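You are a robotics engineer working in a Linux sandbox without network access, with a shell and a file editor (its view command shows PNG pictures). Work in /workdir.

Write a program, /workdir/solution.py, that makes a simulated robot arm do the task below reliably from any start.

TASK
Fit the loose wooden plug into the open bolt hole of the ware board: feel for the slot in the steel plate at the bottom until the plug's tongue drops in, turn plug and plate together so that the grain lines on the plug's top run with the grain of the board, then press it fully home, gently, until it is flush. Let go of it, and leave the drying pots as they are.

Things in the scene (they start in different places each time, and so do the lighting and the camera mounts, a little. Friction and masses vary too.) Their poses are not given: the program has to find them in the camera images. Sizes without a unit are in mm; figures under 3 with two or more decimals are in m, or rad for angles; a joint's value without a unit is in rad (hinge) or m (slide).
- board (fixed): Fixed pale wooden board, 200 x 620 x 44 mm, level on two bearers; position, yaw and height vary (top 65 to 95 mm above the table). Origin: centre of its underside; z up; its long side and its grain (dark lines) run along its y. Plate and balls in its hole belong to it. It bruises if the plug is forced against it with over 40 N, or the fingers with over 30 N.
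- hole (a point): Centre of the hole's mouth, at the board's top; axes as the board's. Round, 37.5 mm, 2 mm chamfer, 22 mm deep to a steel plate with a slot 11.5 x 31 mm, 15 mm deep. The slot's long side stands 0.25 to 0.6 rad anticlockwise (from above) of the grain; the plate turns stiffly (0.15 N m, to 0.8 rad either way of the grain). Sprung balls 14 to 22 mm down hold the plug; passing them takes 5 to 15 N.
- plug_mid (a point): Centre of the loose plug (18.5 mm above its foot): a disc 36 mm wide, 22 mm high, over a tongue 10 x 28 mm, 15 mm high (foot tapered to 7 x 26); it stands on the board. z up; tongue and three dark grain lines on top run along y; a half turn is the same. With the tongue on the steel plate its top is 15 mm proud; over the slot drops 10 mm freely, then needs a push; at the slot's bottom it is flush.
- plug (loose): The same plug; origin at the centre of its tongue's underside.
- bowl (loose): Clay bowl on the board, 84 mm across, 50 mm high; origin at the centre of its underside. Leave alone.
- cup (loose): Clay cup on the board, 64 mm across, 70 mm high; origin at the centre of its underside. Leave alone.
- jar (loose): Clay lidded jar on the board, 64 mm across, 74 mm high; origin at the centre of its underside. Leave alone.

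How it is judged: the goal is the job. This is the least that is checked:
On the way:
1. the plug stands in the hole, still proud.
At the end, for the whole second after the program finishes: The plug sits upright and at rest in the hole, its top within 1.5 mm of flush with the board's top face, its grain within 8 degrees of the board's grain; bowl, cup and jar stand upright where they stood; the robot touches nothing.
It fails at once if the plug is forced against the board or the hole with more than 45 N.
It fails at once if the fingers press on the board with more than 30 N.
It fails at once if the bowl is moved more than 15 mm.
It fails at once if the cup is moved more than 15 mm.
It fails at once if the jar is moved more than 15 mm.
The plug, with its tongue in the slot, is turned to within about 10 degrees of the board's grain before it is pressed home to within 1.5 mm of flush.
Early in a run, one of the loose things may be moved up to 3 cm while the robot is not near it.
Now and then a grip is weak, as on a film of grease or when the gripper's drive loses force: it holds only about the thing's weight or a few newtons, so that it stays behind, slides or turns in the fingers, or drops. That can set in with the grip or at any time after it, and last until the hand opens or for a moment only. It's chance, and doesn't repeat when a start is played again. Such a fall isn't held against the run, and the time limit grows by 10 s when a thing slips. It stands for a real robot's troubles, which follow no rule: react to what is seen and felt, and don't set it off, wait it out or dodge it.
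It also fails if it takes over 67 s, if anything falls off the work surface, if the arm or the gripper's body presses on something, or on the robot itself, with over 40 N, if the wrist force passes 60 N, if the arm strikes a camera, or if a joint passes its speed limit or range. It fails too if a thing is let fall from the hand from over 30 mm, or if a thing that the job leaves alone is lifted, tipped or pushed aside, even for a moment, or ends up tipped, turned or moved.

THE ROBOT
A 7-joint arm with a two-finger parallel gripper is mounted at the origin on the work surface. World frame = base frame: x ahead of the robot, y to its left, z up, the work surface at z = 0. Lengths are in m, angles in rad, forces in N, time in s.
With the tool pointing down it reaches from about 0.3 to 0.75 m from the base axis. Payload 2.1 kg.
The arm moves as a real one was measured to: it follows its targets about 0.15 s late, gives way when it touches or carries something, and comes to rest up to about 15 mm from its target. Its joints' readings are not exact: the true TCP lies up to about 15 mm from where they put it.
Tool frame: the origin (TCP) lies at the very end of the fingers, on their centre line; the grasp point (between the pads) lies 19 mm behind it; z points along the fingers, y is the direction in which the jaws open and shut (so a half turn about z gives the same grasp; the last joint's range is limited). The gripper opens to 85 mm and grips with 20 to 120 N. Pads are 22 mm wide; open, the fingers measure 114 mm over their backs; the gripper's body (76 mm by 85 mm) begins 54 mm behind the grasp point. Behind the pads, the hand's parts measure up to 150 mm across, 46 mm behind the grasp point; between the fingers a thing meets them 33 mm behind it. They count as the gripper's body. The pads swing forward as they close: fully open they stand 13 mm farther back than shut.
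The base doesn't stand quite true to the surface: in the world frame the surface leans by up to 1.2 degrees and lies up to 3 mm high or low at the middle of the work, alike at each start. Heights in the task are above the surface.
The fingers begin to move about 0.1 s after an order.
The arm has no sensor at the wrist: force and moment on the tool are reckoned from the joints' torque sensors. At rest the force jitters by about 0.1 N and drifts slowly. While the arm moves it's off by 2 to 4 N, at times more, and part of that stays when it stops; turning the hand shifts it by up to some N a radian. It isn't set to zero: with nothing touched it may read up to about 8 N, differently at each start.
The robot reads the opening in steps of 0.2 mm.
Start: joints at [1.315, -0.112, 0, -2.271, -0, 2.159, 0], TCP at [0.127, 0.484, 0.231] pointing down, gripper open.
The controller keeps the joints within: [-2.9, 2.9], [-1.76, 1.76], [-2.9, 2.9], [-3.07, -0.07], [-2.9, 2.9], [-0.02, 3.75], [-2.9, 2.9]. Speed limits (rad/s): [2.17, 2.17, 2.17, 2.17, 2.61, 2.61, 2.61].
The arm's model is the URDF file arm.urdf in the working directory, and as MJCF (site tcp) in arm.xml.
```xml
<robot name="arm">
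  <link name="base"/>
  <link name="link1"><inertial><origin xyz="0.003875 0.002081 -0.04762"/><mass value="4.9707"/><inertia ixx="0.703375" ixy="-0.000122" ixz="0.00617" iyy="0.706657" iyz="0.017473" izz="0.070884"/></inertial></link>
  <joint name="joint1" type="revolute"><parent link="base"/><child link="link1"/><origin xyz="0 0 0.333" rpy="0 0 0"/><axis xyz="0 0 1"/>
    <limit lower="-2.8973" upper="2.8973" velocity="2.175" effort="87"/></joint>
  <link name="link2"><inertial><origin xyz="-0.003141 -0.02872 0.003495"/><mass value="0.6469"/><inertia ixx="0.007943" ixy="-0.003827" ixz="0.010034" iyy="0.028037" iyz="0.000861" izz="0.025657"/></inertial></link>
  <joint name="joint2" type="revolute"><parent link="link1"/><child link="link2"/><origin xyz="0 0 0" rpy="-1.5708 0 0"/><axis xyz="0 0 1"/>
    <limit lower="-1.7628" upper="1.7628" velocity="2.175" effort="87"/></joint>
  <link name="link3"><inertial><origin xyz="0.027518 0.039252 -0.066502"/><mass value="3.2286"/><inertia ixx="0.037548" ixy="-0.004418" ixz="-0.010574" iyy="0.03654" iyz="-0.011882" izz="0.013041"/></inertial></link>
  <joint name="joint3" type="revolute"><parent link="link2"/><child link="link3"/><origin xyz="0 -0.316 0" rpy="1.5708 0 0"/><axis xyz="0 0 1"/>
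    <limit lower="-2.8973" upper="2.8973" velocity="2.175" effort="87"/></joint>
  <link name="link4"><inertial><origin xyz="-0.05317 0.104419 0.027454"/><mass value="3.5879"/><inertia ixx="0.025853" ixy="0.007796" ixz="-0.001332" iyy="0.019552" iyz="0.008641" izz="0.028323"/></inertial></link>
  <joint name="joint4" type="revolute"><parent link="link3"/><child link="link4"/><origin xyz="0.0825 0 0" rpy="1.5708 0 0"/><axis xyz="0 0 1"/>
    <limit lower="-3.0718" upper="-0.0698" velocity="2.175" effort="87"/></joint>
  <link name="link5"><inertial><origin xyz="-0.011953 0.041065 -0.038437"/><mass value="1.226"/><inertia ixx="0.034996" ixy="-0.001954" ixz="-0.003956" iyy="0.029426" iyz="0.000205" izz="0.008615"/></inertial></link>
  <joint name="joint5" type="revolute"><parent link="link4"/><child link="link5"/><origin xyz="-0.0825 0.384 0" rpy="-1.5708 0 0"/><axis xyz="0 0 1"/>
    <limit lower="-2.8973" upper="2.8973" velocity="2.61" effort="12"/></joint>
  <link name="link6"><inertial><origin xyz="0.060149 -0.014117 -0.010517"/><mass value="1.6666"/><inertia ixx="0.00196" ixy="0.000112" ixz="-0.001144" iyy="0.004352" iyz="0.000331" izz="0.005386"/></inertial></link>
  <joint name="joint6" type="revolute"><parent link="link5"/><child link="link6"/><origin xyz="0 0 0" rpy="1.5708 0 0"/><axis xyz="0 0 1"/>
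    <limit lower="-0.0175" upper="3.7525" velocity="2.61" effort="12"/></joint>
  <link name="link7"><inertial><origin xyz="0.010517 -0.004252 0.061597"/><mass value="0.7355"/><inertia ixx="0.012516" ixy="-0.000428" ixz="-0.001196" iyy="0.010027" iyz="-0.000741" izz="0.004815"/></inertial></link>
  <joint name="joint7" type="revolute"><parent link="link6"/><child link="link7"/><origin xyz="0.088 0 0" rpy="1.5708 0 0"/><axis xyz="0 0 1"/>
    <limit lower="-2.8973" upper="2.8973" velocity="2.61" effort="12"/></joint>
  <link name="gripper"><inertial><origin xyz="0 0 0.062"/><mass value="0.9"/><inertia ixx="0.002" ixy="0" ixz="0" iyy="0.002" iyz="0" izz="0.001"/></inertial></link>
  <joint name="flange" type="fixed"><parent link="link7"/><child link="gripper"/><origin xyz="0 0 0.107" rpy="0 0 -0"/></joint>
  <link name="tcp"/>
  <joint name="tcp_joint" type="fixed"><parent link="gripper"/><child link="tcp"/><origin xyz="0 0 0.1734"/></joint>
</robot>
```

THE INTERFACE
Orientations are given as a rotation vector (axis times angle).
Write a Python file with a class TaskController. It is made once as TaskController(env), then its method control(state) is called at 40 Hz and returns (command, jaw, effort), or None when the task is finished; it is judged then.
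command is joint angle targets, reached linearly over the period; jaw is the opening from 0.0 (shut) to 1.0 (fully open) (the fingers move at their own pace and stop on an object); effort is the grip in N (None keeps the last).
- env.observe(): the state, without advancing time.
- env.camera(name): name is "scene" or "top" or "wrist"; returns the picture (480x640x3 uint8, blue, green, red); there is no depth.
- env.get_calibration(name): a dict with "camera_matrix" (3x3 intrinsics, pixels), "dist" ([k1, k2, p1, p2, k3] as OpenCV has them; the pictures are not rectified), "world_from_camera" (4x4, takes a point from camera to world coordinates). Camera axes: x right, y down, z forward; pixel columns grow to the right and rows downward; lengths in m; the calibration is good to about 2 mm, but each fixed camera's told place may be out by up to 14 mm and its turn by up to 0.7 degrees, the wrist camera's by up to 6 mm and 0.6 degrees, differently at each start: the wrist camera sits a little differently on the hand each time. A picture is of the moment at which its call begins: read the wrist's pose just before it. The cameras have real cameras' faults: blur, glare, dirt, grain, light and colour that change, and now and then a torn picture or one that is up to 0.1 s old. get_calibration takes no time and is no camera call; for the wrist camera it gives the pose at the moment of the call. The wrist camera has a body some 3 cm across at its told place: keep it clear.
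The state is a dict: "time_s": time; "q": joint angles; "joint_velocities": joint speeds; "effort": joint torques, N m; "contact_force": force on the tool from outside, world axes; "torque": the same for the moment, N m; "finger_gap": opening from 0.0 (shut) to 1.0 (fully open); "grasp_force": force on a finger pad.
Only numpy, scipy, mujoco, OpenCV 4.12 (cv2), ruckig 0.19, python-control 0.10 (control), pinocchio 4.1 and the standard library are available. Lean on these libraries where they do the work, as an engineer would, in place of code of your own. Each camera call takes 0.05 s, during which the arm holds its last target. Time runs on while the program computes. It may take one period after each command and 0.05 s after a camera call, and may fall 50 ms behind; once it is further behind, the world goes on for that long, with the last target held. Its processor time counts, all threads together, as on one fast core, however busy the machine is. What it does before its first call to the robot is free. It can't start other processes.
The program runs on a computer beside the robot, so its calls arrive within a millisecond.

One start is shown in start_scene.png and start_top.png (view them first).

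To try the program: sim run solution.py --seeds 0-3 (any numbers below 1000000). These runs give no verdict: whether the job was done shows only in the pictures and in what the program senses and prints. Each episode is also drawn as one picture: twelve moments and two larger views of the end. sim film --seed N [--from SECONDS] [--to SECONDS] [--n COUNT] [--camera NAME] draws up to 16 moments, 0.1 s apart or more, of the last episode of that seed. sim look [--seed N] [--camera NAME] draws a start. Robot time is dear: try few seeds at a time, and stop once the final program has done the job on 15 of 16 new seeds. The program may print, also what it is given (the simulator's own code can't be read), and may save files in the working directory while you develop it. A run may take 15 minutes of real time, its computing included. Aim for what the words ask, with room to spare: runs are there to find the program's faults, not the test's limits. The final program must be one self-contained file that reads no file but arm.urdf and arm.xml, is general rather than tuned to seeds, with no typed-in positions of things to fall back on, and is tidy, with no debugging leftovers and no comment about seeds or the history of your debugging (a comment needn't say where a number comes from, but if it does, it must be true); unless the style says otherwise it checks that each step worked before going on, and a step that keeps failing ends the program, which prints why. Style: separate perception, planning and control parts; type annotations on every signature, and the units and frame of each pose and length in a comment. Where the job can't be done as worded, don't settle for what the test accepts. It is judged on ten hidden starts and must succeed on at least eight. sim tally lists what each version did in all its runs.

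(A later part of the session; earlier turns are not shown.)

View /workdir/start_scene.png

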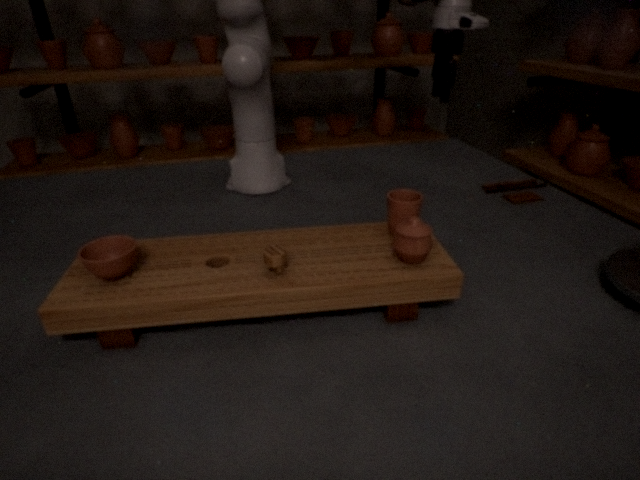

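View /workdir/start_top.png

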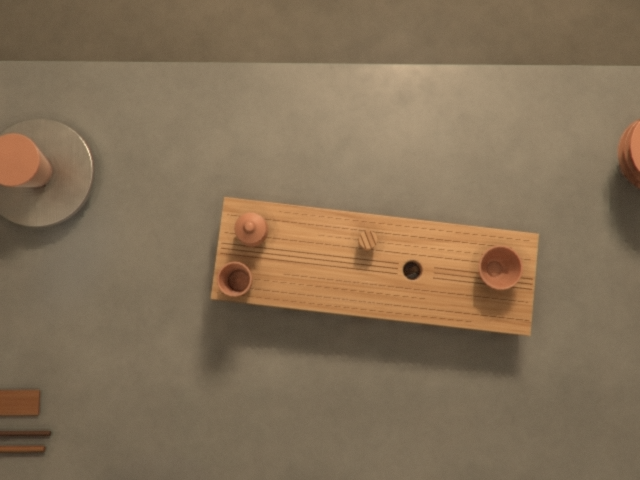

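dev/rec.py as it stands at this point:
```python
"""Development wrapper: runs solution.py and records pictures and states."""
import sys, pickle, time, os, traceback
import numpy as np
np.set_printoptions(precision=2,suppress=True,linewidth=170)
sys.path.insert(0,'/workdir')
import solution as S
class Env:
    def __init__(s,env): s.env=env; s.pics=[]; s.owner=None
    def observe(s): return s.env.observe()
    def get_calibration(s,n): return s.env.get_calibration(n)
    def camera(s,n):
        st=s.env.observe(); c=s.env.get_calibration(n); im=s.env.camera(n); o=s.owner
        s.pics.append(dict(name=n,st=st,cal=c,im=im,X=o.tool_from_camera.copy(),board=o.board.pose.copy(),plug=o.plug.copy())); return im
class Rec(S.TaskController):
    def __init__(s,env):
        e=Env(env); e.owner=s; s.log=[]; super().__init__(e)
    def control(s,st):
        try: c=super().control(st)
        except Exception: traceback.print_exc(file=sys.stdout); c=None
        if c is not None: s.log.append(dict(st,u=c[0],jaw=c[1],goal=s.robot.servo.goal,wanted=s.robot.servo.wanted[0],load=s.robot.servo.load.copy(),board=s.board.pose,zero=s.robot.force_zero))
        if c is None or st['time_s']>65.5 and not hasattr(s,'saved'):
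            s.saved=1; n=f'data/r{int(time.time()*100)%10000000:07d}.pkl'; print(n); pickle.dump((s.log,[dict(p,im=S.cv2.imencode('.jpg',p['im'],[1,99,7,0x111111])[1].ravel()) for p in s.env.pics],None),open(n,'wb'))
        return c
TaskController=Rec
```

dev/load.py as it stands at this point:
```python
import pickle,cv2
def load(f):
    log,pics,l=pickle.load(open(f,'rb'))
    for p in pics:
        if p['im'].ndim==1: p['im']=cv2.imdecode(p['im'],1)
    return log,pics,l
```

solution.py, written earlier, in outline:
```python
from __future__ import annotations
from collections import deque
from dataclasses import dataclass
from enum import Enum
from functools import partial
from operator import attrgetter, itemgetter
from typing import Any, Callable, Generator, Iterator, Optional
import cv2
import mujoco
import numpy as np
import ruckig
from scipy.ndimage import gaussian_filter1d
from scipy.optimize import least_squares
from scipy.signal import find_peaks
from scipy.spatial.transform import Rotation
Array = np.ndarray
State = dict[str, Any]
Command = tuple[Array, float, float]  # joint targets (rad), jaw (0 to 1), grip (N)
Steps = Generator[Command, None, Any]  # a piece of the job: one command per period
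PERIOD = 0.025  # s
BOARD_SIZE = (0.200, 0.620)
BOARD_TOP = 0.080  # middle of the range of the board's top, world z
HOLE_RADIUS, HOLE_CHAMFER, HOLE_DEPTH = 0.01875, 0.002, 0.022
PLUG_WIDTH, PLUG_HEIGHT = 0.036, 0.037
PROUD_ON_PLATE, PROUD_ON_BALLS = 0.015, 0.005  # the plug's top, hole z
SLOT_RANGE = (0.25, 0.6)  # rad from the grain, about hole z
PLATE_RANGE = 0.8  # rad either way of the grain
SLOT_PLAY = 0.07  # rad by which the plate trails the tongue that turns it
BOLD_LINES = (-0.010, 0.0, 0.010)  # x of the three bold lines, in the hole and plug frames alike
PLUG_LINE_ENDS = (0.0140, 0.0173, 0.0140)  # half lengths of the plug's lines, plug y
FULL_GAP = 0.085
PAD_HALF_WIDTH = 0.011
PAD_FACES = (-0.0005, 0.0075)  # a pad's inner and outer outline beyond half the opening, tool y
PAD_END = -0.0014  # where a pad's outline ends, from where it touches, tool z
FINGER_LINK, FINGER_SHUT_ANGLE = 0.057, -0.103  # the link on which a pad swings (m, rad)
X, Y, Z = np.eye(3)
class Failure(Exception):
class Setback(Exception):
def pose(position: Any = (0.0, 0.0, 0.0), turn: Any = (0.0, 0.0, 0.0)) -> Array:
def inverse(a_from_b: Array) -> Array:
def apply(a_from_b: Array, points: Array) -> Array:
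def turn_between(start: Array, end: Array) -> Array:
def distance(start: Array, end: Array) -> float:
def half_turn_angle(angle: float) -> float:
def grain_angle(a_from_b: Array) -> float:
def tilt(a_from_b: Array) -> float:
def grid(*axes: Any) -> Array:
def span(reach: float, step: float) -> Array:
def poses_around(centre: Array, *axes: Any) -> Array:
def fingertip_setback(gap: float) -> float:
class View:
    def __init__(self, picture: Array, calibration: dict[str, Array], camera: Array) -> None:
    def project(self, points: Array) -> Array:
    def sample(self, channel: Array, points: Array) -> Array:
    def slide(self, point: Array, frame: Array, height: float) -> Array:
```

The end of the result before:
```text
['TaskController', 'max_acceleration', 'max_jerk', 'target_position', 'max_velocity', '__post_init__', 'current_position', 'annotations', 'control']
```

```bash
cd /workdir && cat > dev/retry.py <<'E'
"""Development: forces the first two close surveys to fail at their end, then stops after the search."""
import sys; sys.path.insert(0,'/workdir')
import numpy as np, solution as S
np.set_printoptions(precision=2,suppress=True)
class T(S.TaskController):
    def survey_closely(s,attempt):
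        yield from super().survey_closely(attempt)
        s.report(f"try {attempt} mount {s.tool_from_camera[:3,3]*1e3} hole {s.board.pose[:3,3]*1e3}")
        if attempt<2: raise S.Setback('forced')
    def seat(s,stage):
        raise S.Failure('dev stop'); yield
TaskController=T
E
sim run dev/retry.py --seeds 10
```

```text
seed 10: ran (20.08 s, 1.96 s of it while the program computed)
  peaks (forces smoothed over 0.04 s; joint_speed as a share of its limit): {'wrist_N': 1.39, 'joint_speed': 0.46}
  printed:
      7.3 s  try 0 mount [ -88.58    8.6  -144.47] hole [ 585.81 -122.78   93.79]
      7.3 s  setback: forced
     12.8 s  try 1 mount [ -88.56    8.59 -144.38] hole [ 584.95 -123.14   93.77]
     12.8 s  setback: forced
     18.1 s  try 2 mount [ -88.49    8.71 -144.32] hole [ 585.43 -122.7    94.03]
     18.6 s  the plug is loose: top 37.0 mm above the board, 58.9 degrees from the grain
     18.6 s  giving up: dev stop
seed 10 drawn, picture: /workdir/pics/film_26_10.png
1 run
```

```bash
cd /workdir && sim run solution.py --seeds 100-103
```

```text
seed 100: ran (47.43 s, 1.3 s of it while the program computed)
  peaks (forces smoothed over 0.04 s; joint_speed as a share of its limit): {'wrist_N': 13.05, 'joint_speed': 0.45}
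  printed:
      7.4 s  the plug is loose: top 37.0 mm above the board, 70.6 degrees from the grain
     13.8 s  the grip has given way
     14.1 s  the plug has moved in the fingers by 3.3 mm and 1 degrees
     14.1 s  setback: the plug has slid down to the board
     16.1 s  the plug is loose: top 37.0 mm above the board, 22.3 degrees from the grain
     19.2 s  the grip has given way
     30.9 s  the plug is in the hole, 14.5 mm proud
     30.9 s  setback: the grip is too weak to turn the plug
     32.8 s  the plug is in the slot, askew to the grain: top 4.0 mm above the board, 33.8 degrees from the grain
     39.6 s  the plug is in the slot, still proud: top 4.8 mm above the board, 0.3 degrees from the grain
     43.3 s  pressed with 13 N to -1.1 mm
     45.1 s  the plug is flush: top 0.2 mm above the board, 3.3 degrees from the grain
     46.1 s  done
seed 101: ran (39.26 s, 0.96 s of it while the program computed)
  peaks (forces smoothed over 0.04 s; joint_speed as a share of its limit): {'wrist_N': 12.51, 'joint_speed': 0.45}
  printed:
      7.7 s  the plug is loose: top 37.0 mm above the board, -23.4 degrees from the grain
     11.8 s  the grip has given way
     22.6 s  the plug is in the hole, 16.5 mm proud
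     22.6 s  setback: the grip is too weak to turn the plug
     25.2 s  the plug is in the slot, askew to the grain: top 4.7 mm above the board, 26.9 degrees from the grain
     31.5 s  the plug is in the slot, still proud: top 4.6 mm above the board, -0.2 degrees from the grain
     35.2 s  pressed with 14 N to -1.2 mm
     37.0 s  the plug is flush: top -0.0 mm above the board, -0.1 degrees from the grain
     38.0 s  done
seed 102: ran (16.18 s, 1.41 s of it while the program computed)
  peaks (forces smoothed over 0.04 s; joint_speed as a share of its limit): {'wrist_N': 1.39, 'joint_speed': 0.45}
  printed:
      5.9 s  setback: the board is not clear in the wrist picture
     10.5 s  setback: the board is not clear in the wrist picture
     14.7 s  setback: the board is not clear in the wrist picture
     14.7 s  giving up: the board and the fingertips cannot be measured
seed 103: ran (39.11 s, 0.86 s of it while the program computed)
  peaks (forces smoothed over 0.04 s; joint_speed as a share of its limit): {'wrist_N': 13.07, 'joint_speed': 0.46}
  printed:
      7.6 s  the plug is loose: top 37.0 mm above the board, 27.8 degrees from the grain
     21.1 s  the plug is in the hole, 15.7 mm proud
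     23.1 s  the plug has moved in the fingers by 0.6 mm and 5 degrees
     23.1 s  setback: the plug slipped while feeling for the slot
     25.0 s  the plug is in the slot, askew to the grain: top 4.2 mm above the board, 15.4 degrees from the grain
     31.4 s  the plug is in the slot, still proud: top 4.5 mm above the board, 0.2 degrees from the grain
     35.0 s  pressed with 16 N to -1.3 mm
     36.8 s  the plug is flush: top -0.1 mm above the board, -0.0 degrees from the grain
     37.8 s  done
seed 100 drawn, picture: /workdir/pics/film_30_100.png
seed 101 drawn, picture: /workdir/pics/film_30_101.png
seed 102 drawn, picture: /workdir/pics/film_30_102.png
seed 103 drawn, picture: /workdir/pics/film_30_103.png
4 run
```

```bash
cd /workdir && sim run dev/rec.py --seeds 102; cat dev/full.py; cat dev/dbg.py
```

View /workdir/pics/film_30_100.png

```text
seed 102: ran (10.27 s, 1.0 s of it while the program computed)
  peaks (forces smoothed over 0.04 s; joint_speed as a share of its limit): {'wrist_N': 1.29, 'joint_speed': 0.45}
  printed:
      6.0 s  setback: the board is not clear in the wrist picture
      7.6 s  setback: the board is not clear in the wrist picture
      8.8 s  setback: the board is not clear in the wrist picture
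      8.8 s  giving up: the board and the fingertips cannot be measured
    data/r2647176.pkl
seed 102 drawn, picture: /workdir/pics/film_31_102.png
1 run
import sys;sys.path.insert(0,'.');sys.path.insert(0,'dev')
from load import *
import numpy as np
Z=[]
for a in sys.argv[1:]:
    f,ts=a.split(':');log,pics,_=load(f);T=np.array([p['st']['time_s'] for p in pics])
    for t in ts.split(','):
        i=abs(T-float(t)).argmin();im=pics[i]['im'].copy();cv2.putText(im,f'{i} {T[i]:.1f}',(5,25),0,.8,(0,255,0),2);Z.append(im)
while len(Z)%3:Z.append(Z[0]*0)
cv2.imwrite('m.png',np.vstack([np.hstack(Z[k:k+3]) for k in range(0,len(Z),3)]))
import sys,pickle,time; sys.path.insert(0,'.');sys.path.insert(0,'dev')
import solution as S
from solution import *
from load import load
np.set_printoptions(precision=2,suppress=True,linewidth=170)
K=Kinematics();log,pics,learnt=load(sys.argv[1]);orig=S.fit_pose;T=np.array([p['st']['time_s'] for p in pics])
def sh(T): return f'{T[:3,3]*1e3} {np.degrees(Rotation.from_matrix(T[:3,:3]).as_euler("xyz"))}'
def fp(view,marks,start,*a):
    f=orig(view,marks,start,*a);print('   ',np.array(f.support),np.array(f.miss),sh(inverse(B)@start),sh(inverse(B)@f.pose));return f
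S.fit_pose=fp
for t in sys.argv[2].split(','):
    i=abs(T-float(t)).argmin();p=pics[i];B=pics[min(i+1,len(pics)-1)]['board'];tool=K.forward(p['st']['q']);v=View(p['im'],p['cal'],tool@p['X']);print(i,T[i],sh(B))
    if .3<p['st']['finger_gap']<.5: plug_in_hand(v,tool@pose((-.0007,0,-.0077))@POINTING_DOWN)
    else: find_plug(v,B)
```

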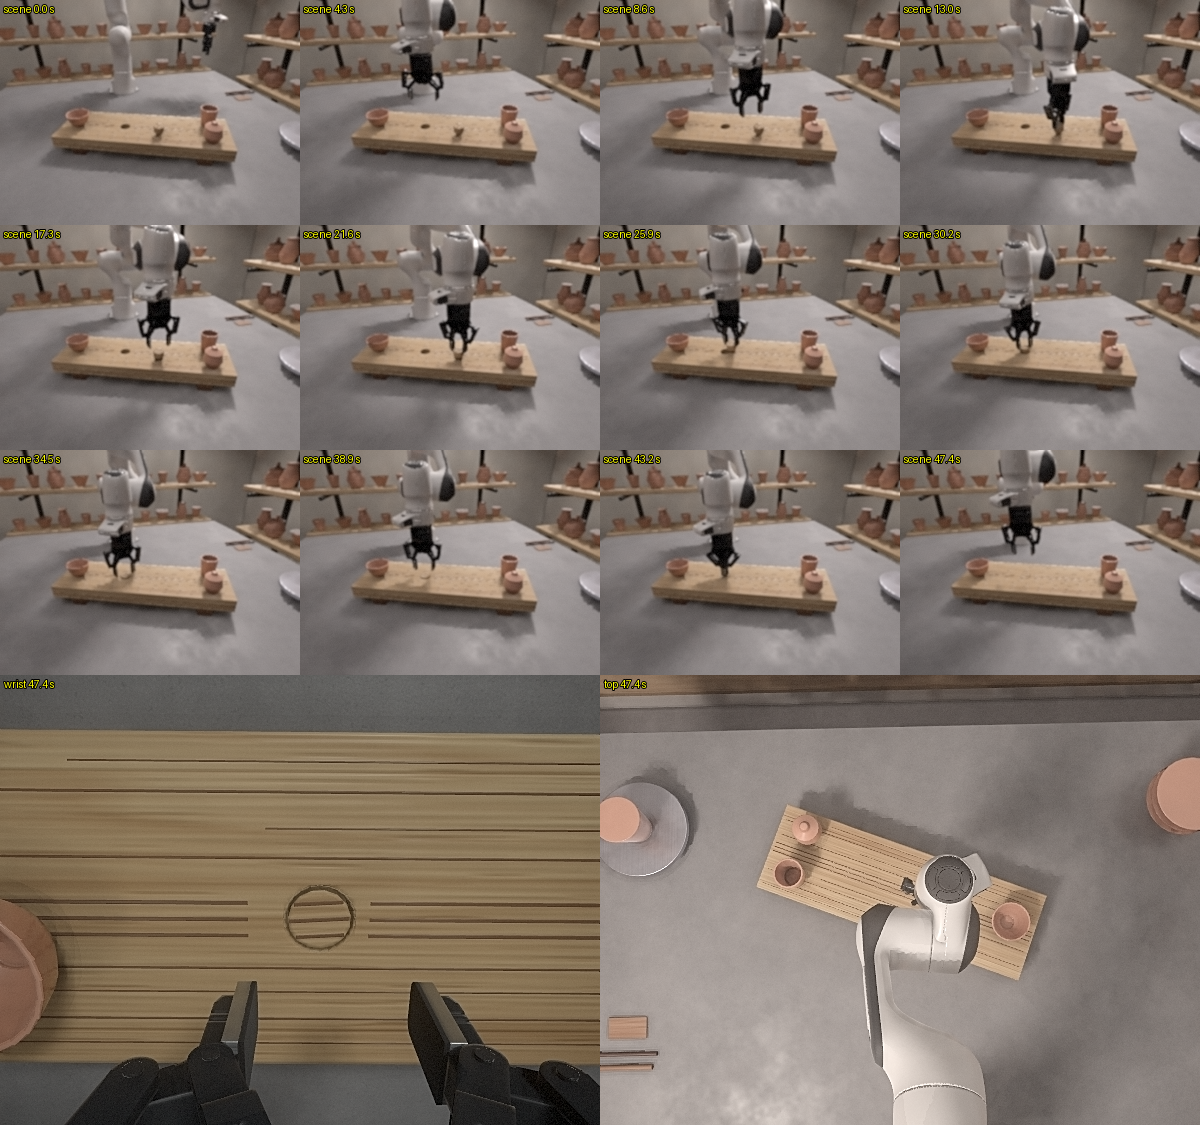

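```bash
cd /workdir && cat > dev/acq.py <<'E'
import sys; sys.path.insert(0,'.');sys.path.insert(0,'dev')
import solution as S
from solution import *
from load import load
np.set_printoptions(precision=2,suppress=True,linewidth=170)
K=Kinematics();log,pics,_=load(sys.argv[1]);orig=S.fit_pose
def sh(T): return f'{T[:3,3]*1e3} {np.degrees(Rotation.from_matrix(T[:3,:3]).as_euler("xyz"))}'
Z_=[]
def fp(view,marks,start,*a):
    f=orig(view,marks,start,*a);print('   ',np.array(f.support),np.array(f.miss),sh(start),sh(f.pose))
    for g in marks:
        for u in view.project(apply(f.pose,g.points)): cv2.circle(im,tuple(u.round().astype(int).tolist()),1,(0,255,0),-1)
    return f
S.fit_pose=fp
for i,p in enumerate(pics[:int(sys.argv[2])]):
    if p['name']!='wrist': continue
    im=p['im'].copy();v=View(p['im'],p['cal'],K.forward(p['st']['q'])@p['X']);print(i,p['st']['time_s'])
    try: BoardTracker(p['board']).acquire(v)
    except Setback as e: print('    ',e)
    Z_.append(im)
while len(Z_)%3:Z_.append(Z_[0]*0)
cv2.imwrite('m.png',np.vstack([np.hstack(Z_[k:k+3]) for k in range(0,min(len(Z_),9),3)]))
E
python dev/acq.py data/r2647176.pkl 20
```

View /workdir/m.png

```text
2 3.0
    [0.83 0.81 0.78 0.71] [0.54 0.36 0.42 0.44] [540.13 -65.2   92.  ] [ 0.    0.   -7.98] [538.87 -62.62  89.8 ] [ 0.01 -0.93 -8.65]
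3 3.2
    [0.83 0.81 0.78 0.7 ] [0.49 0.36 0.41 0.45] [540.55 -66.41  89.84] [ 0.01 -0.93 -8.65] [538.8  -62.81  89.76] [ 0.03 -0.94 -8.64]
4 3.3583
    [0.83 0.81 0.78 0.71] [0.55 0.35 0.4  0.45] [540.8  -64.53  89.8 ] [ 0.01 -0.94 -8.07] [538.82 -62.72  89.79] [ 0.03 -0.94 -8.64]
5 4.4333
    [0.54 0.22 0.55 0.04] [0.9  1.07 0.67 1.29] [535.35 -62.75 109.71] [ 0.01 -0.94 -8.07] [535.59 -61.71 112.24] [-0.05 -0.87 -8.54]
     the board is not clear in the wrist picture
6 5.4583
    [0.17 0.42 0.1  0.  ] [1.17 0.85 1.18 1.3 ] [ 602.68 -120.87   66.92] [ 0.02 -0.94 -8.64] [ 601.89 -122.39   67.33] [ 0.94 -3.63 -7.97]
     the board is not clear in the wrist picture
7 5.5833
    [0.24 0.39 0.12 0.  ] [1.16 0.84 1.16 1.3 ] [ 602.68 -120.87   66.92] [ 0.02 -0.94 -8.64] [ 602.27 -123.26   66.51] [ 0.72 -4.36 -8.11]
     the board is not clear in the wrist picture
8 5.8333
    [0.09 0.44 0.12 0.  ] [1.24 0.83 1.17 1.3 ] [ 599.21 -116.81   78.86] [ 0.02 -0.94 -8.64] [ 603.12 -120.79   72.53] [ 1.23 -3.19 -7.9 ]
     the board is not clear in the wrist picture
9 6.0333
    [0.15 0.43 0.12 0.  ] [1.23 0.83 1.17 1.3 ] [ 599.21 -116.81   78.86] [ 0.02 -0.94 -8.64] [ 603.37 -119.82   72.36] [ 1.18 -3.41 -7.92]
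     the board is not clear in the wrist picture
10 7.4
    [0.43 0.61 0.49 0.68] [0.97 0.82 0.73 0.52] [557.75 -66.68  70.08] [ 0.02 -0.94 -8.64] [554.05 -68.19  78.37] [-0.13  2.95 -8.78]
     the board is not clear in the wrist picture
11 7.6
    [0.47 0.6  0.44 0.69] [0.96 0.81 0.78 0.49] [557.75 -66.68  70.08] [ 0.02 -0.94 -8.64] [554.   -68.06  78.47] [-0.13  3.03 -8.78]
     the board is not clear in the wrist picture
12 8.6083
    [0.36 0.61 0.51 0.69] [1.   0.8  0.7  0.49] [557.43 -68.56  70.08] [ 0.02 -0.94 -8.64] [554.24 -70.06  78.55] [-0.02  2.98 -8.77]
     the board is not clear in the wrist picture
13 8.7833
    [0.34 0.61 0.46 0.7 ] [1.   0.8  0.74 0.48] [557.43 -68.56  70.08] [ 0.02 -0.94 -8.64] [554.18 -70.16  78.6 ] [-0.04  2.98 -8.78]
     the board is not clear in the wrist picture
```

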